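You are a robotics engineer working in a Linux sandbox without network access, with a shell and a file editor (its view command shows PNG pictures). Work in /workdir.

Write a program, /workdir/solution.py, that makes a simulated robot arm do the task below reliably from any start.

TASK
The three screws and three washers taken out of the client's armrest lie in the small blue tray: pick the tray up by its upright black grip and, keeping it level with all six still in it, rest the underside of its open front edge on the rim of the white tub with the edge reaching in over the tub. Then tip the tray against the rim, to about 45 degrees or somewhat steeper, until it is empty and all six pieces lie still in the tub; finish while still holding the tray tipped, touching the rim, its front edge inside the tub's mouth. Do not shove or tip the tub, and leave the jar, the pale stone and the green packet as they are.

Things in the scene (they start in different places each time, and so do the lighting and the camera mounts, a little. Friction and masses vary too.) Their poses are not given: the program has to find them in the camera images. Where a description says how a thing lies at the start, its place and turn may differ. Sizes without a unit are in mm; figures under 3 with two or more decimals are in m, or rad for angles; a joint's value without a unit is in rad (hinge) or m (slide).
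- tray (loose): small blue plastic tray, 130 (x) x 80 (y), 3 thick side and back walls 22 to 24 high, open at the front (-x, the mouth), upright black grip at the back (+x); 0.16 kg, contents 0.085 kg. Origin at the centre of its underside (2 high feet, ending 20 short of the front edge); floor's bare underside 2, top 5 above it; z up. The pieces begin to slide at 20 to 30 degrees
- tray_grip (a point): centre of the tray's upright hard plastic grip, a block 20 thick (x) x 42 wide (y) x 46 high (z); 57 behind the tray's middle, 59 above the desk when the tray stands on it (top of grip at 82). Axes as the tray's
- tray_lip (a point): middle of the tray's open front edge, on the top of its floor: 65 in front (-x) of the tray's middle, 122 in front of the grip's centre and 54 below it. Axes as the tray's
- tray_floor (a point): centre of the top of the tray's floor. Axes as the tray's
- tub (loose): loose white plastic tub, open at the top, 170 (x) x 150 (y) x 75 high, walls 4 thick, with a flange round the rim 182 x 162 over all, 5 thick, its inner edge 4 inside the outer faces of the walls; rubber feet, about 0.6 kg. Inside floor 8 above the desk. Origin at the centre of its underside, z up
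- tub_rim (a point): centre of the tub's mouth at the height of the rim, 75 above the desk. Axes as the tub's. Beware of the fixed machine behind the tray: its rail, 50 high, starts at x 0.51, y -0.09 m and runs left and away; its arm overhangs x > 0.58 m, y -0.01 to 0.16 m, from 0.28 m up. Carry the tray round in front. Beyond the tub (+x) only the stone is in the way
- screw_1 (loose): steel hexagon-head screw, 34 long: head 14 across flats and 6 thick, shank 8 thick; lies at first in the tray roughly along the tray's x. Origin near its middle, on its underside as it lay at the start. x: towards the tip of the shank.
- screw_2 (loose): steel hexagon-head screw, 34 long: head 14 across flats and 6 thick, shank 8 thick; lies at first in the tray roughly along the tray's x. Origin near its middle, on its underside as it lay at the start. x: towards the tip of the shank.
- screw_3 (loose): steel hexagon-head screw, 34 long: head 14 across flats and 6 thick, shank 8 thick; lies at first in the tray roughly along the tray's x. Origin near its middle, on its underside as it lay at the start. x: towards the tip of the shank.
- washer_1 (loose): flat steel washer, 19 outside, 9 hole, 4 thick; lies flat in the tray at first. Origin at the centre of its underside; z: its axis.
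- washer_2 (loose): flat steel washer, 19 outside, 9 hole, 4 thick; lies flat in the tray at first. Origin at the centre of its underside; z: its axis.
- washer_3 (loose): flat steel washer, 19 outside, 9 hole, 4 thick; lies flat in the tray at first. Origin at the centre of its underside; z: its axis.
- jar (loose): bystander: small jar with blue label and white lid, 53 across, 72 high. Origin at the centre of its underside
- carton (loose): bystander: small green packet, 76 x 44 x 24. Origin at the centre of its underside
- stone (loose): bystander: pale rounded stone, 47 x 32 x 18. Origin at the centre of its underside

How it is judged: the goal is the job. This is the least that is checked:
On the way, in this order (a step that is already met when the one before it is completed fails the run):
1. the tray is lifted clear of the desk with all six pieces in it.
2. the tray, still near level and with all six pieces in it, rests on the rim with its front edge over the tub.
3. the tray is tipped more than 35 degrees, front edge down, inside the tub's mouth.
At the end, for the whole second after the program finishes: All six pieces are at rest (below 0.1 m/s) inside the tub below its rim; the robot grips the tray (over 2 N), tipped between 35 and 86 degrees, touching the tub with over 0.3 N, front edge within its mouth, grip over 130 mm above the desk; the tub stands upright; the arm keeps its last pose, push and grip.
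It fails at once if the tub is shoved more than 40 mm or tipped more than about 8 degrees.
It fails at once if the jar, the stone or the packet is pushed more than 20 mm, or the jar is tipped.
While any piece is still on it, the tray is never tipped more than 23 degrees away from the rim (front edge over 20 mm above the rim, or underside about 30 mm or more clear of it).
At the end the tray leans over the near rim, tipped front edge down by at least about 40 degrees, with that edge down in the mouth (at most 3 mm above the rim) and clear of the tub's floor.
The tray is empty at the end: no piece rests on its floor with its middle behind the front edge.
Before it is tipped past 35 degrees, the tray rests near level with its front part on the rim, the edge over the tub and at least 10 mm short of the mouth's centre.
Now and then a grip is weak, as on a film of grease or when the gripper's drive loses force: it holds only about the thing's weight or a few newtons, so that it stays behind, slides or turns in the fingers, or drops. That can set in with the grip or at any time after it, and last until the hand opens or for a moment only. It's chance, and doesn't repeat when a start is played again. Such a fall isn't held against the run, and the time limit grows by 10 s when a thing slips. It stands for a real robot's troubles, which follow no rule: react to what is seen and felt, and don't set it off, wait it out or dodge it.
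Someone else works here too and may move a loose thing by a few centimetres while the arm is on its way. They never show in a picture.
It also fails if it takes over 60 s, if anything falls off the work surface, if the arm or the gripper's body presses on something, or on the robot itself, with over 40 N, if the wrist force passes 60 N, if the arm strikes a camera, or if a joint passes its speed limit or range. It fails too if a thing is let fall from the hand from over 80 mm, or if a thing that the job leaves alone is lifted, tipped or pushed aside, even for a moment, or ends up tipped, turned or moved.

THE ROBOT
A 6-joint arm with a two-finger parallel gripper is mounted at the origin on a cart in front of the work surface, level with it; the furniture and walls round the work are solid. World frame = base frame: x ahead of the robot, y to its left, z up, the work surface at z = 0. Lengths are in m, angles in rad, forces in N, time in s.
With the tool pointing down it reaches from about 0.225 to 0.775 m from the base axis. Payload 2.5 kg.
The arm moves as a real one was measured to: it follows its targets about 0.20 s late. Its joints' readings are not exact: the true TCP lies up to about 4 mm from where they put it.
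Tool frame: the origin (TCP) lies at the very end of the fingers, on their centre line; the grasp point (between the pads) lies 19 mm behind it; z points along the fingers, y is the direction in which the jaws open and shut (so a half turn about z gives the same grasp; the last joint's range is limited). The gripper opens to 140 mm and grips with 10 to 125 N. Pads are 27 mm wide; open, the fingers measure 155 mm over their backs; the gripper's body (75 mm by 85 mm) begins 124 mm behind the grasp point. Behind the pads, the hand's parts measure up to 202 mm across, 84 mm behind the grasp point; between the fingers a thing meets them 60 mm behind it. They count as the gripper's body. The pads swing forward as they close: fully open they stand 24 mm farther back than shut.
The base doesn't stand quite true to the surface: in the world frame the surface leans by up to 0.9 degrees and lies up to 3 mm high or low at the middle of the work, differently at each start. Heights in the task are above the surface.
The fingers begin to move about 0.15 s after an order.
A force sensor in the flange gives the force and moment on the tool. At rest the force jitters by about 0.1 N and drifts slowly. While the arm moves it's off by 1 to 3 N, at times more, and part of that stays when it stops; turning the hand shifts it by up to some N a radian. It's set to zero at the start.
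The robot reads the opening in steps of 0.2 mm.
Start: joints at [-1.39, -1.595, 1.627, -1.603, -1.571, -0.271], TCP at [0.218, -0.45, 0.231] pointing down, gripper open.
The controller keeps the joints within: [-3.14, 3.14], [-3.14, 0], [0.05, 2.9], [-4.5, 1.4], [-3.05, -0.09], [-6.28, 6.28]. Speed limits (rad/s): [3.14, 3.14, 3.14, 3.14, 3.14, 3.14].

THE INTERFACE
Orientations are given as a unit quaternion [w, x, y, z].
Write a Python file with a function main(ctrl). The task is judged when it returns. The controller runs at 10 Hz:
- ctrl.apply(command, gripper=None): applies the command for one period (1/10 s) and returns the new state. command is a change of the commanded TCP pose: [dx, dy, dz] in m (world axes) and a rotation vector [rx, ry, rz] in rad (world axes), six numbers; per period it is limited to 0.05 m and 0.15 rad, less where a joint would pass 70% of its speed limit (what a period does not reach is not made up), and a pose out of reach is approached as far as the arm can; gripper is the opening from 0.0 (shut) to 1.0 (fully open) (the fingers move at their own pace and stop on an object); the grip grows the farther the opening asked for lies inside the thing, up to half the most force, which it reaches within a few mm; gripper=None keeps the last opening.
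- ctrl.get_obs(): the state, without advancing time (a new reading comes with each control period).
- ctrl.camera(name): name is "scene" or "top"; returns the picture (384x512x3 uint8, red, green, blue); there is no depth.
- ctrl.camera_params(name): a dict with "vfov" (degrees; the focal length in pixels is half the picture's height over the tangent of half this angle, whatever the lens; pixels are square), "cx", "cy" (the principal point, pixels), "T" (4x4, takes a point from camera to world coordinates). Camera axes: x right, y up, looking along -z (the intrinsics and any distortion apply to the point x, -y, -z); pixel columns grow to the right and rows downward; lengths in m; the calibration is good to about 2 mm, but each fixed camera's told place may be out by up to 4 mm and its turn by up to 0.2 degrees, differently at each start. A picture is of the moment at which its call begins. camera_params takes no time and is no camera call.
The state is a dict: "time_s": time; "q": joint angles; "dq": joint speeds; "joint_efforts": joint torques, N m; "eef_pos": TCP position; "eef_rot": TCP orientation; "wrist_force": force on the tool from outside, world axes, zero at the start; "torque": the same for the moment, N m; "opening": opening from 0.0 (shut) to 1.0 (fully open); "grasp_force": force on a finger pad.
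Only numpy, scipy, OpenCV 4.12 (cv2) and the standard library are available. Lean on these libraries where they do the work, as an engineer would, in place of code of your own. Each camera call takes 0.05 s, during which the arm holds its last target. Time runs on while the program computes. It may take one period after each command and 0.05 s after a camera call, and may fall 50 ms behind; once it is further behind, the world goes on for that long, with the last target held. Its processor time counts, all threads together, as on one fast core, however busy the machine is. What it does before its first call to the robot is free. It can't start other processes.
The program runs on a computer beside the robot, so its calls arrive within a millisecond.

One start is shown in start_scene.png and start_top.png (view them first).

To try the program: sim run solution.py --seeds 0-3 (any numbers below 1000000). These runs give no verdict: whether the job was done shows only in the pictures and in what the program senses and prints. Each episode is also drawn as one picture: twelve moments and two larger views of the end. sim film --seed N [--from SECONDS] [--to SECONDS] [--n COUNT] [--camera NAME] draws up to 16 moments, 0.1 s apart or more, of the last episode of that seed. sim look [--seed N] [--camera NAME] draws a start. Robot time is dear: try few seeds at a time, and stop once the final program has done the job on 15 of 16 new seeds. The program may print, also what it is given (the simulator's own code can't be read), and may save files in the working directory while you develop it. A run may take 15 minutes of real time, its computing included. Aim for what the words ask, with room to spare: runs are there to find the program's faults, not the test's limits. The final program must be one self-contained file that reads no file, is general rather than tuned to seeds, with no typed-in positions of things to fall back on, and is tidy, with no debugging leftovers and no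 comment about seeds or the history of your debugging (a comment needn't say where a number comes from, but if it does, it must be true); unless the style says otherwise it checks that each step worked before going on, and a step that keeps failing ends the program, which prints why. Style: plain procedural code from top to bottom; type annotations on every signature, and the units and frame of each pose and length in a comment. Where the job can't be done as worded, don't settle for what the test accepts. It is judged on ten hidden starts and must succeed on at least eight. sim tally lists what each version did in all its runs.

View /workdir/start_scene.png

View /workdir/start_top.png

```bash
cd /workdir; ls -la; sim --help; sim run --help; sim film --help; sim look --help; python3 -c "import cv2,scipy,numpy;print(cv2.__version__,scipy.__version__,numpy.__version__)"; nproc
```

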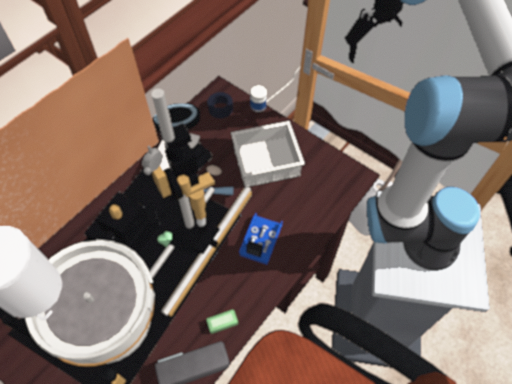

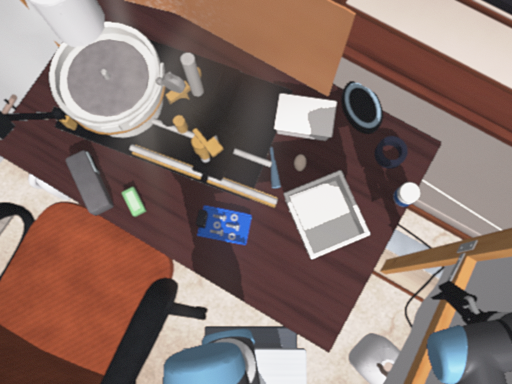

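```text
total 604
drwxr-xr-x  3 agent agent   4096 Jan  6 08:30 .
drwxr-xr-x 23 root  root    4096 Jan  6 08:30 ..
drwxr-xr-x  2 agent agent   4096 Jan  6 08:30 pics
-rw-r--r--  1 agent agent 299197 Jan  1  1970 start_scene.png
-rw-r--r--  1 agent agent 301365 Jan  1  1970 start_top.png
usage: sim [-h] {run,look,film,tally} ...

positional arguments:
  {run,look,film,tally}

options:
  -h, --help            show this help message and exit
usage: sim run [-h] [--seeds SEEDS] [--film] program

positional arguments:
  program

options:
  -h, --help     show this help message and exit
  --seeds SEEDS
  --film
usage: sim film [-h] [--seed SEED] [--from START] [--to STOP] [--n N]
                [--camera CAMERA]

options:
  -h, --help       show this help message and exit
  --seed SEED
  --from START
  --to STOP
  --n N
  --camera CAMERA
usage: sim look [-h] [--seed SEED] [--camera CAMERA]

options:
  -h, --help       show this help message and exit
  --seed SEED
  --camera CAMERA
4.12.0 1.16.1 2.3.5
4
```

```bash
cd /workdir; for s in 0 1 2; do sim look --seed $s --camera top; done; sim look --seed 0; ls pics
python3 -c "
import cv2,numpy as np
a=cv2.imread('start_top.png')[150:290,180:390];b=cv2.imread('start_scene.png')[110:280,190:330]
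a=cv2.resize(a,None,fx=5,fy=5,interpolation=cv2.INTER_CUBIC);b=cv2.resize(b,None,fx=6,fy=6,interpolation=cv2.INTER_CUBIC)
cv2.imwrite('a.png',a);cv2.imwrite('b.png',b)"
```

View /workdir/a.png

View /workdir/b.png

```text
picture: /workdir/pics/look_1.png
picture: /workdir/pics/look_2.png
picture: /workdir/pics/look_3.png
picture: /workdir/pics/look_4.png
look_1.png
look_2.png
look_3.png
look_4.png
```

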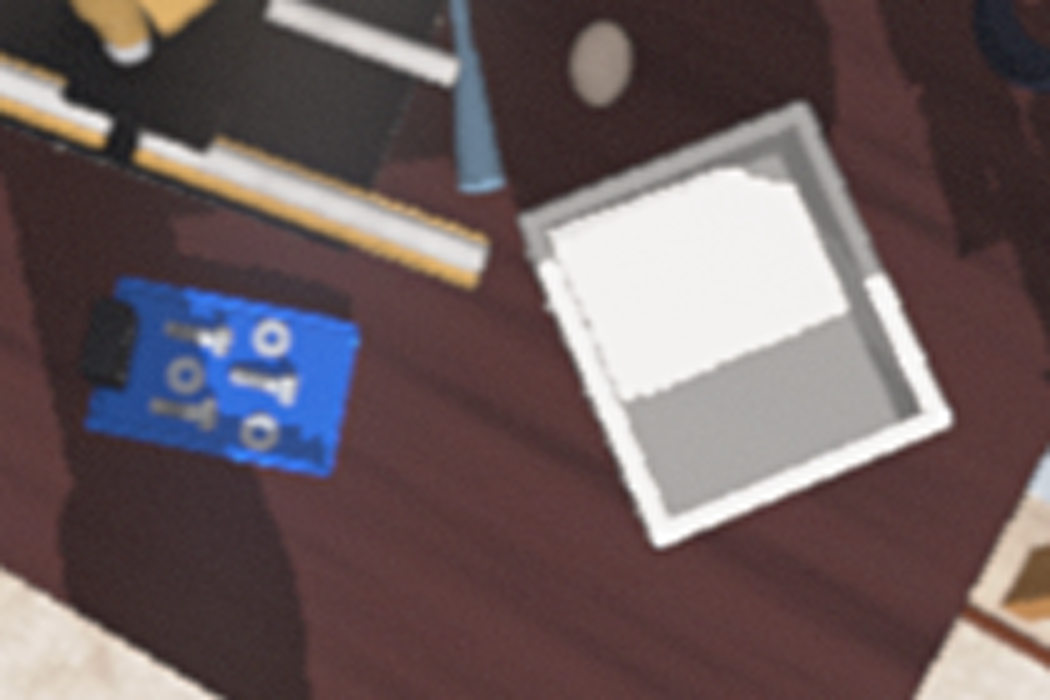

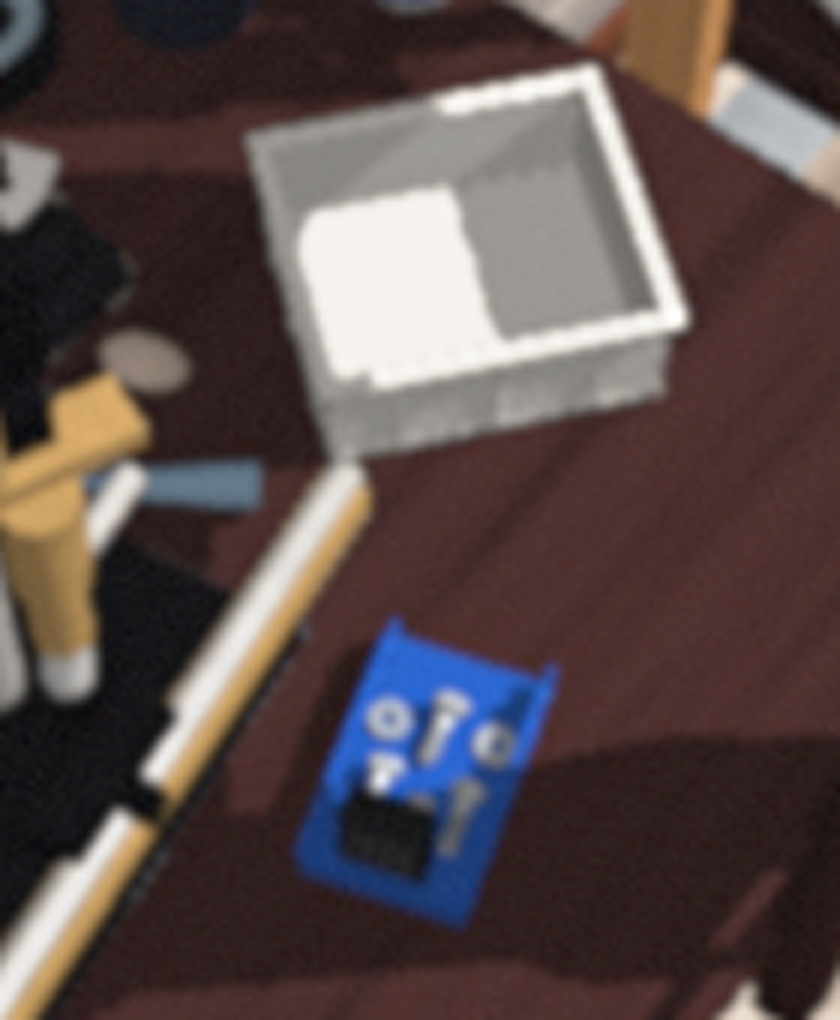

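```bash
cd /workdir; python3 -c "
import cv2,numpy as np
im=[cv2.imread(f'pics/look_{i}.png') for i in (1,2,3,4)]
print([i.shape for i in im])
cv2.imwrite('a.png',np.vstack([np.hstack(im[:2]),np.hstack(im[2:])]))"
mkdir -p d
cat > cap.py <<'E'
import numpy as np, pickle, os, time
def main(ctrl):
    d={}
    for n in ("top","scene"):
        d[n]=ctrl.camera(n); d[n+"_p"]=ctrl.camera_params(n)
    d["obs"]=ctrl.get_obs()
    k=len([f for f in os.listdir("/workdir/d")])
    print(d["top_p"],d["scene_p"],d["obs"])
    pickle.dump(d,open("/workdir/d/s_%d.pkl"%int(abs(np.array(d["top_p"]["T"])[0,3])*1e7),"wb"))
E
sim run cap.py --seeds 0-1; ls d pics
```

View /workdir/a.png

```text
[(384, 512, 3), (384, 512, 3), (384, 512, 3), (384, 512, 3)]
seed 0: ran (1.4 s)
  peaks (forces smoothed over 0.04 s; joint_speed as a share of its limit): {'wrist_N': 0.02, 'joint_speed': 0.0}
  printed:
    {'vfov': 41.274472587474996, 'cx': 258.93190165089646, 'cy': 196.41313150726407, 'T': array([[ 0.00401723,  0.9844614 , -0.17555516,  0.29802947],
           [-0.99997479,  0.00292701, -0.00646863, -0.04742762],
           [-0.00585427,  0.17557672,  0.98444834,  1.37033114],
           [ 0.        ,  0.        ,  0.        ,  1.        ]])} {'vfov': 42.540911618845044, 'cx': 254.88779221494764, 'cy': 188.96080335971587, 'T': array([[-0.99440494,  0.08502051, -0.06269226,  0.41207142],
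           [-0.10499633, -0.8606811 ,  0.49820057,  0.60458845],
           [-0.01160078,  0.50199557,  0.86479239,  1.23845028],
           [ 0.        ,  0.        ,  0.        ,  1.        ]])} {'time_s': 0.1, 'q': array([-1.390308, -1.594476,  1.627188, -1.6035  , -1.570812, -0.271296]), 'dq': array([ 0.00068831, -0.00017045,  0.00049532, -0.0001653 ,  0.00050203,
            0.00113285]), 'joint_efforts': array([-1.64454145e-01, -2.24275976e+01, -2.37184189e+01, -2.64059662e+00,
           -1.00853954e-02,  2.02236478e-03]), 'eef_pos': array([ 0.21829238, -0.44984607,  0.2311932 ]), 'eef_rot': array([ 2.20953950e-06,  8.47517414e-01, -5.30767589e-01, -8.59442570e-06]), 'wrist_force': array([-0.01113586, -0.15201565,  0.03856473]), 'torque': array([-0.00275563,  0.00275331, -0.00518175]), 'grasp_force': 0.0, 'opening': 1.0006857142857142}
seed 1: ran (1.4 s)
  peaks (forces smoothed over 0.04 s; joint_speed as a share of its limit): {'wrist_N': 0.02, 'joint_speed': 0.0}
  printed:
    {'vfov': 41.274472587474996, 'cx': 258.93190165089646, 'cy': 196.41313150726407, 'T': array([[-0.01910347,  0.99009159, -0.1391176 ,  0.31688781],
           [-0.99979826, -0.01805386,  0.00880297, -0.04631103],
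           [ 0.00620413,  0.1392577 ,  0.99023674,  1.36707959],
           [ 0.        ,  0.        ,  0.        ,  1.        ]])} {'vfov': 42.540911618845044, 'cx': 254.88779221494764, 'cy': 188.96080335971587, 'T': array([[-0.98617   ,  0.14819919, -0.07420066,  0.44239654],
           [-0.16541339, -0.8521337 ,  0.49649428,  0.6337205 ],
           [ 0.01035117,  0.50190154,  0.86486282,  1.23513614],
           [ 0.        ,  0.        ,  0.        ,  1.        ]])} {'time_s': 0.1, 'q': array([-1.390284, -1.594476,  1.627236, -1.603512, -1.570788, -0.271344]), 'dq': array([ 4.03473703e-05, -6.03954688e-05, -2.59709162e-04,  6.72055998e-04,
           -2.40144466e-04, -9.07666100e-05]), 'joint_efforts': array([ 2.65848895e-01, -2.27163421e+01, -2.37008849e+01, -2.62674790e+00,
            2.13793003e-02,  2.93194549e-03]), 'eef_pos': array([ 0.21830896, -0.44982656,  0.2311708 ]), 'eef_rot': array([-1.91745105e-05,  8.47536520e-01, -5.30737078e-01, -1.18696340e-05]), 'wrist_force': array([ 0.20866564, -0.02564098,  0.05629521]), 'torque': array([ 0.00658665,  0.00898737, -0.00396107]), 'grasp_force': 0.0, 'opening': 1.0006857142857142}
2 run
d:
s_2980294.pkl
s_3168878.pkl

pics:
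look_1.png
look_2.png
look_3.png
look_4.png
```

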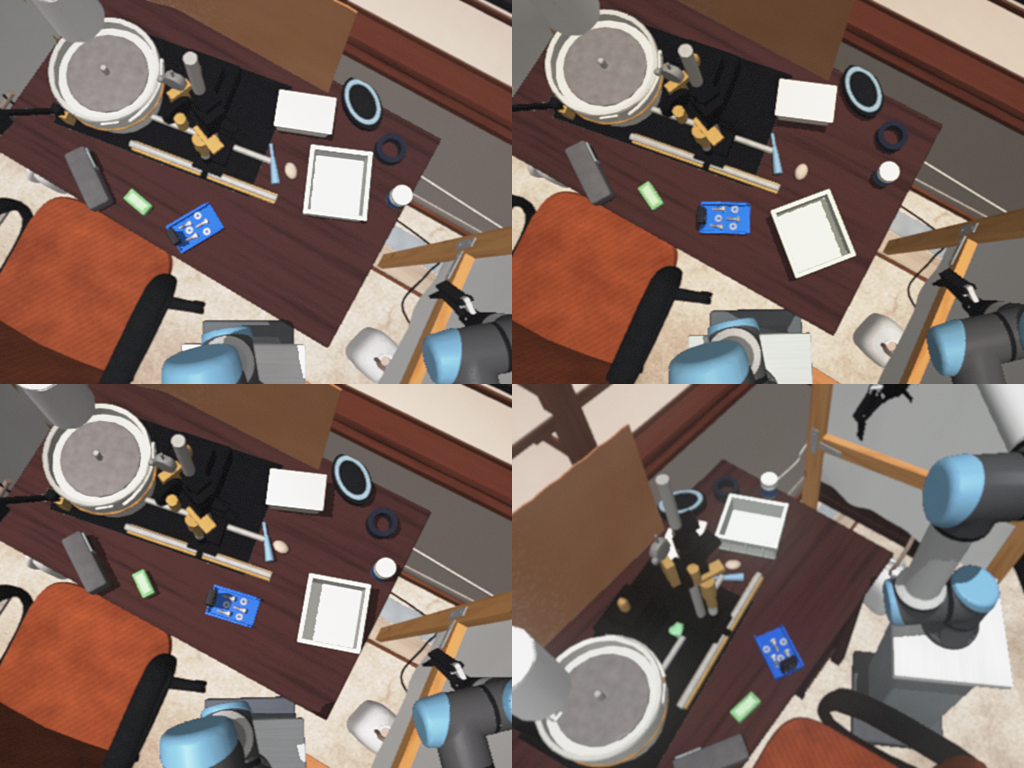

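```bash
cd /workdir; sed -i '/print/d' cap.py; sim run cap.py --seeds 2-15 | tail -2; python3 -c "
import cv2,numpy as np,pickle,glob
fs=sorted(glob.glob('d/s_*.pkl'),key=lambda f:__import__('os').path.getmtime(f))
ims=[]
for f in fs:
    d=pickle.load(open(f,'rb'));p=d['top_p'];T=p['T'];fo=192/np.tan(np.radians(p['vfov']/2))
    X,Y=np.meshgrid(np.linspace(.85,.15,350),np.linspace(.3,-.6,450),indexing='ij')
    P=(np.stack([X,Y,X*0+.03],-1)-T[:3,3])@T[:3,:3]
    u=p['cx']+fo*P[...,0]/-P[...,2];v=p['cy']-fo*P[...,1]/-P[...,2]
    im=cv2.remap(d['top'][...,::-1].copy(),u.astype('f4'),v.astype('f4'),cv2.INTER_CUBIC)
    for x in np.arange(.2,.85,.1): cv2.putText(im,'%.1f'%x,(0,int((.85-x)*500)),0,.35,(0,255,255))
    for y in np.arange(-.5,.3,.1): cv2.putText(im,'|%.1f'%y,(int((.3-y)*500),345),0,.35,(0,0,255))
    ims.append(im)
cv2.imwrite('a.png',np.vstack([np.hstack(ims[i:i+4]) for i in range(0,16,4)]))"
```

View /workdir/a.png

```text
  peaks (forces smoothed over 0.04 s; joint_speed as a share of its limit): {'wrist_N': 0.02, 'joint_speed': 0.0}
14 run
```

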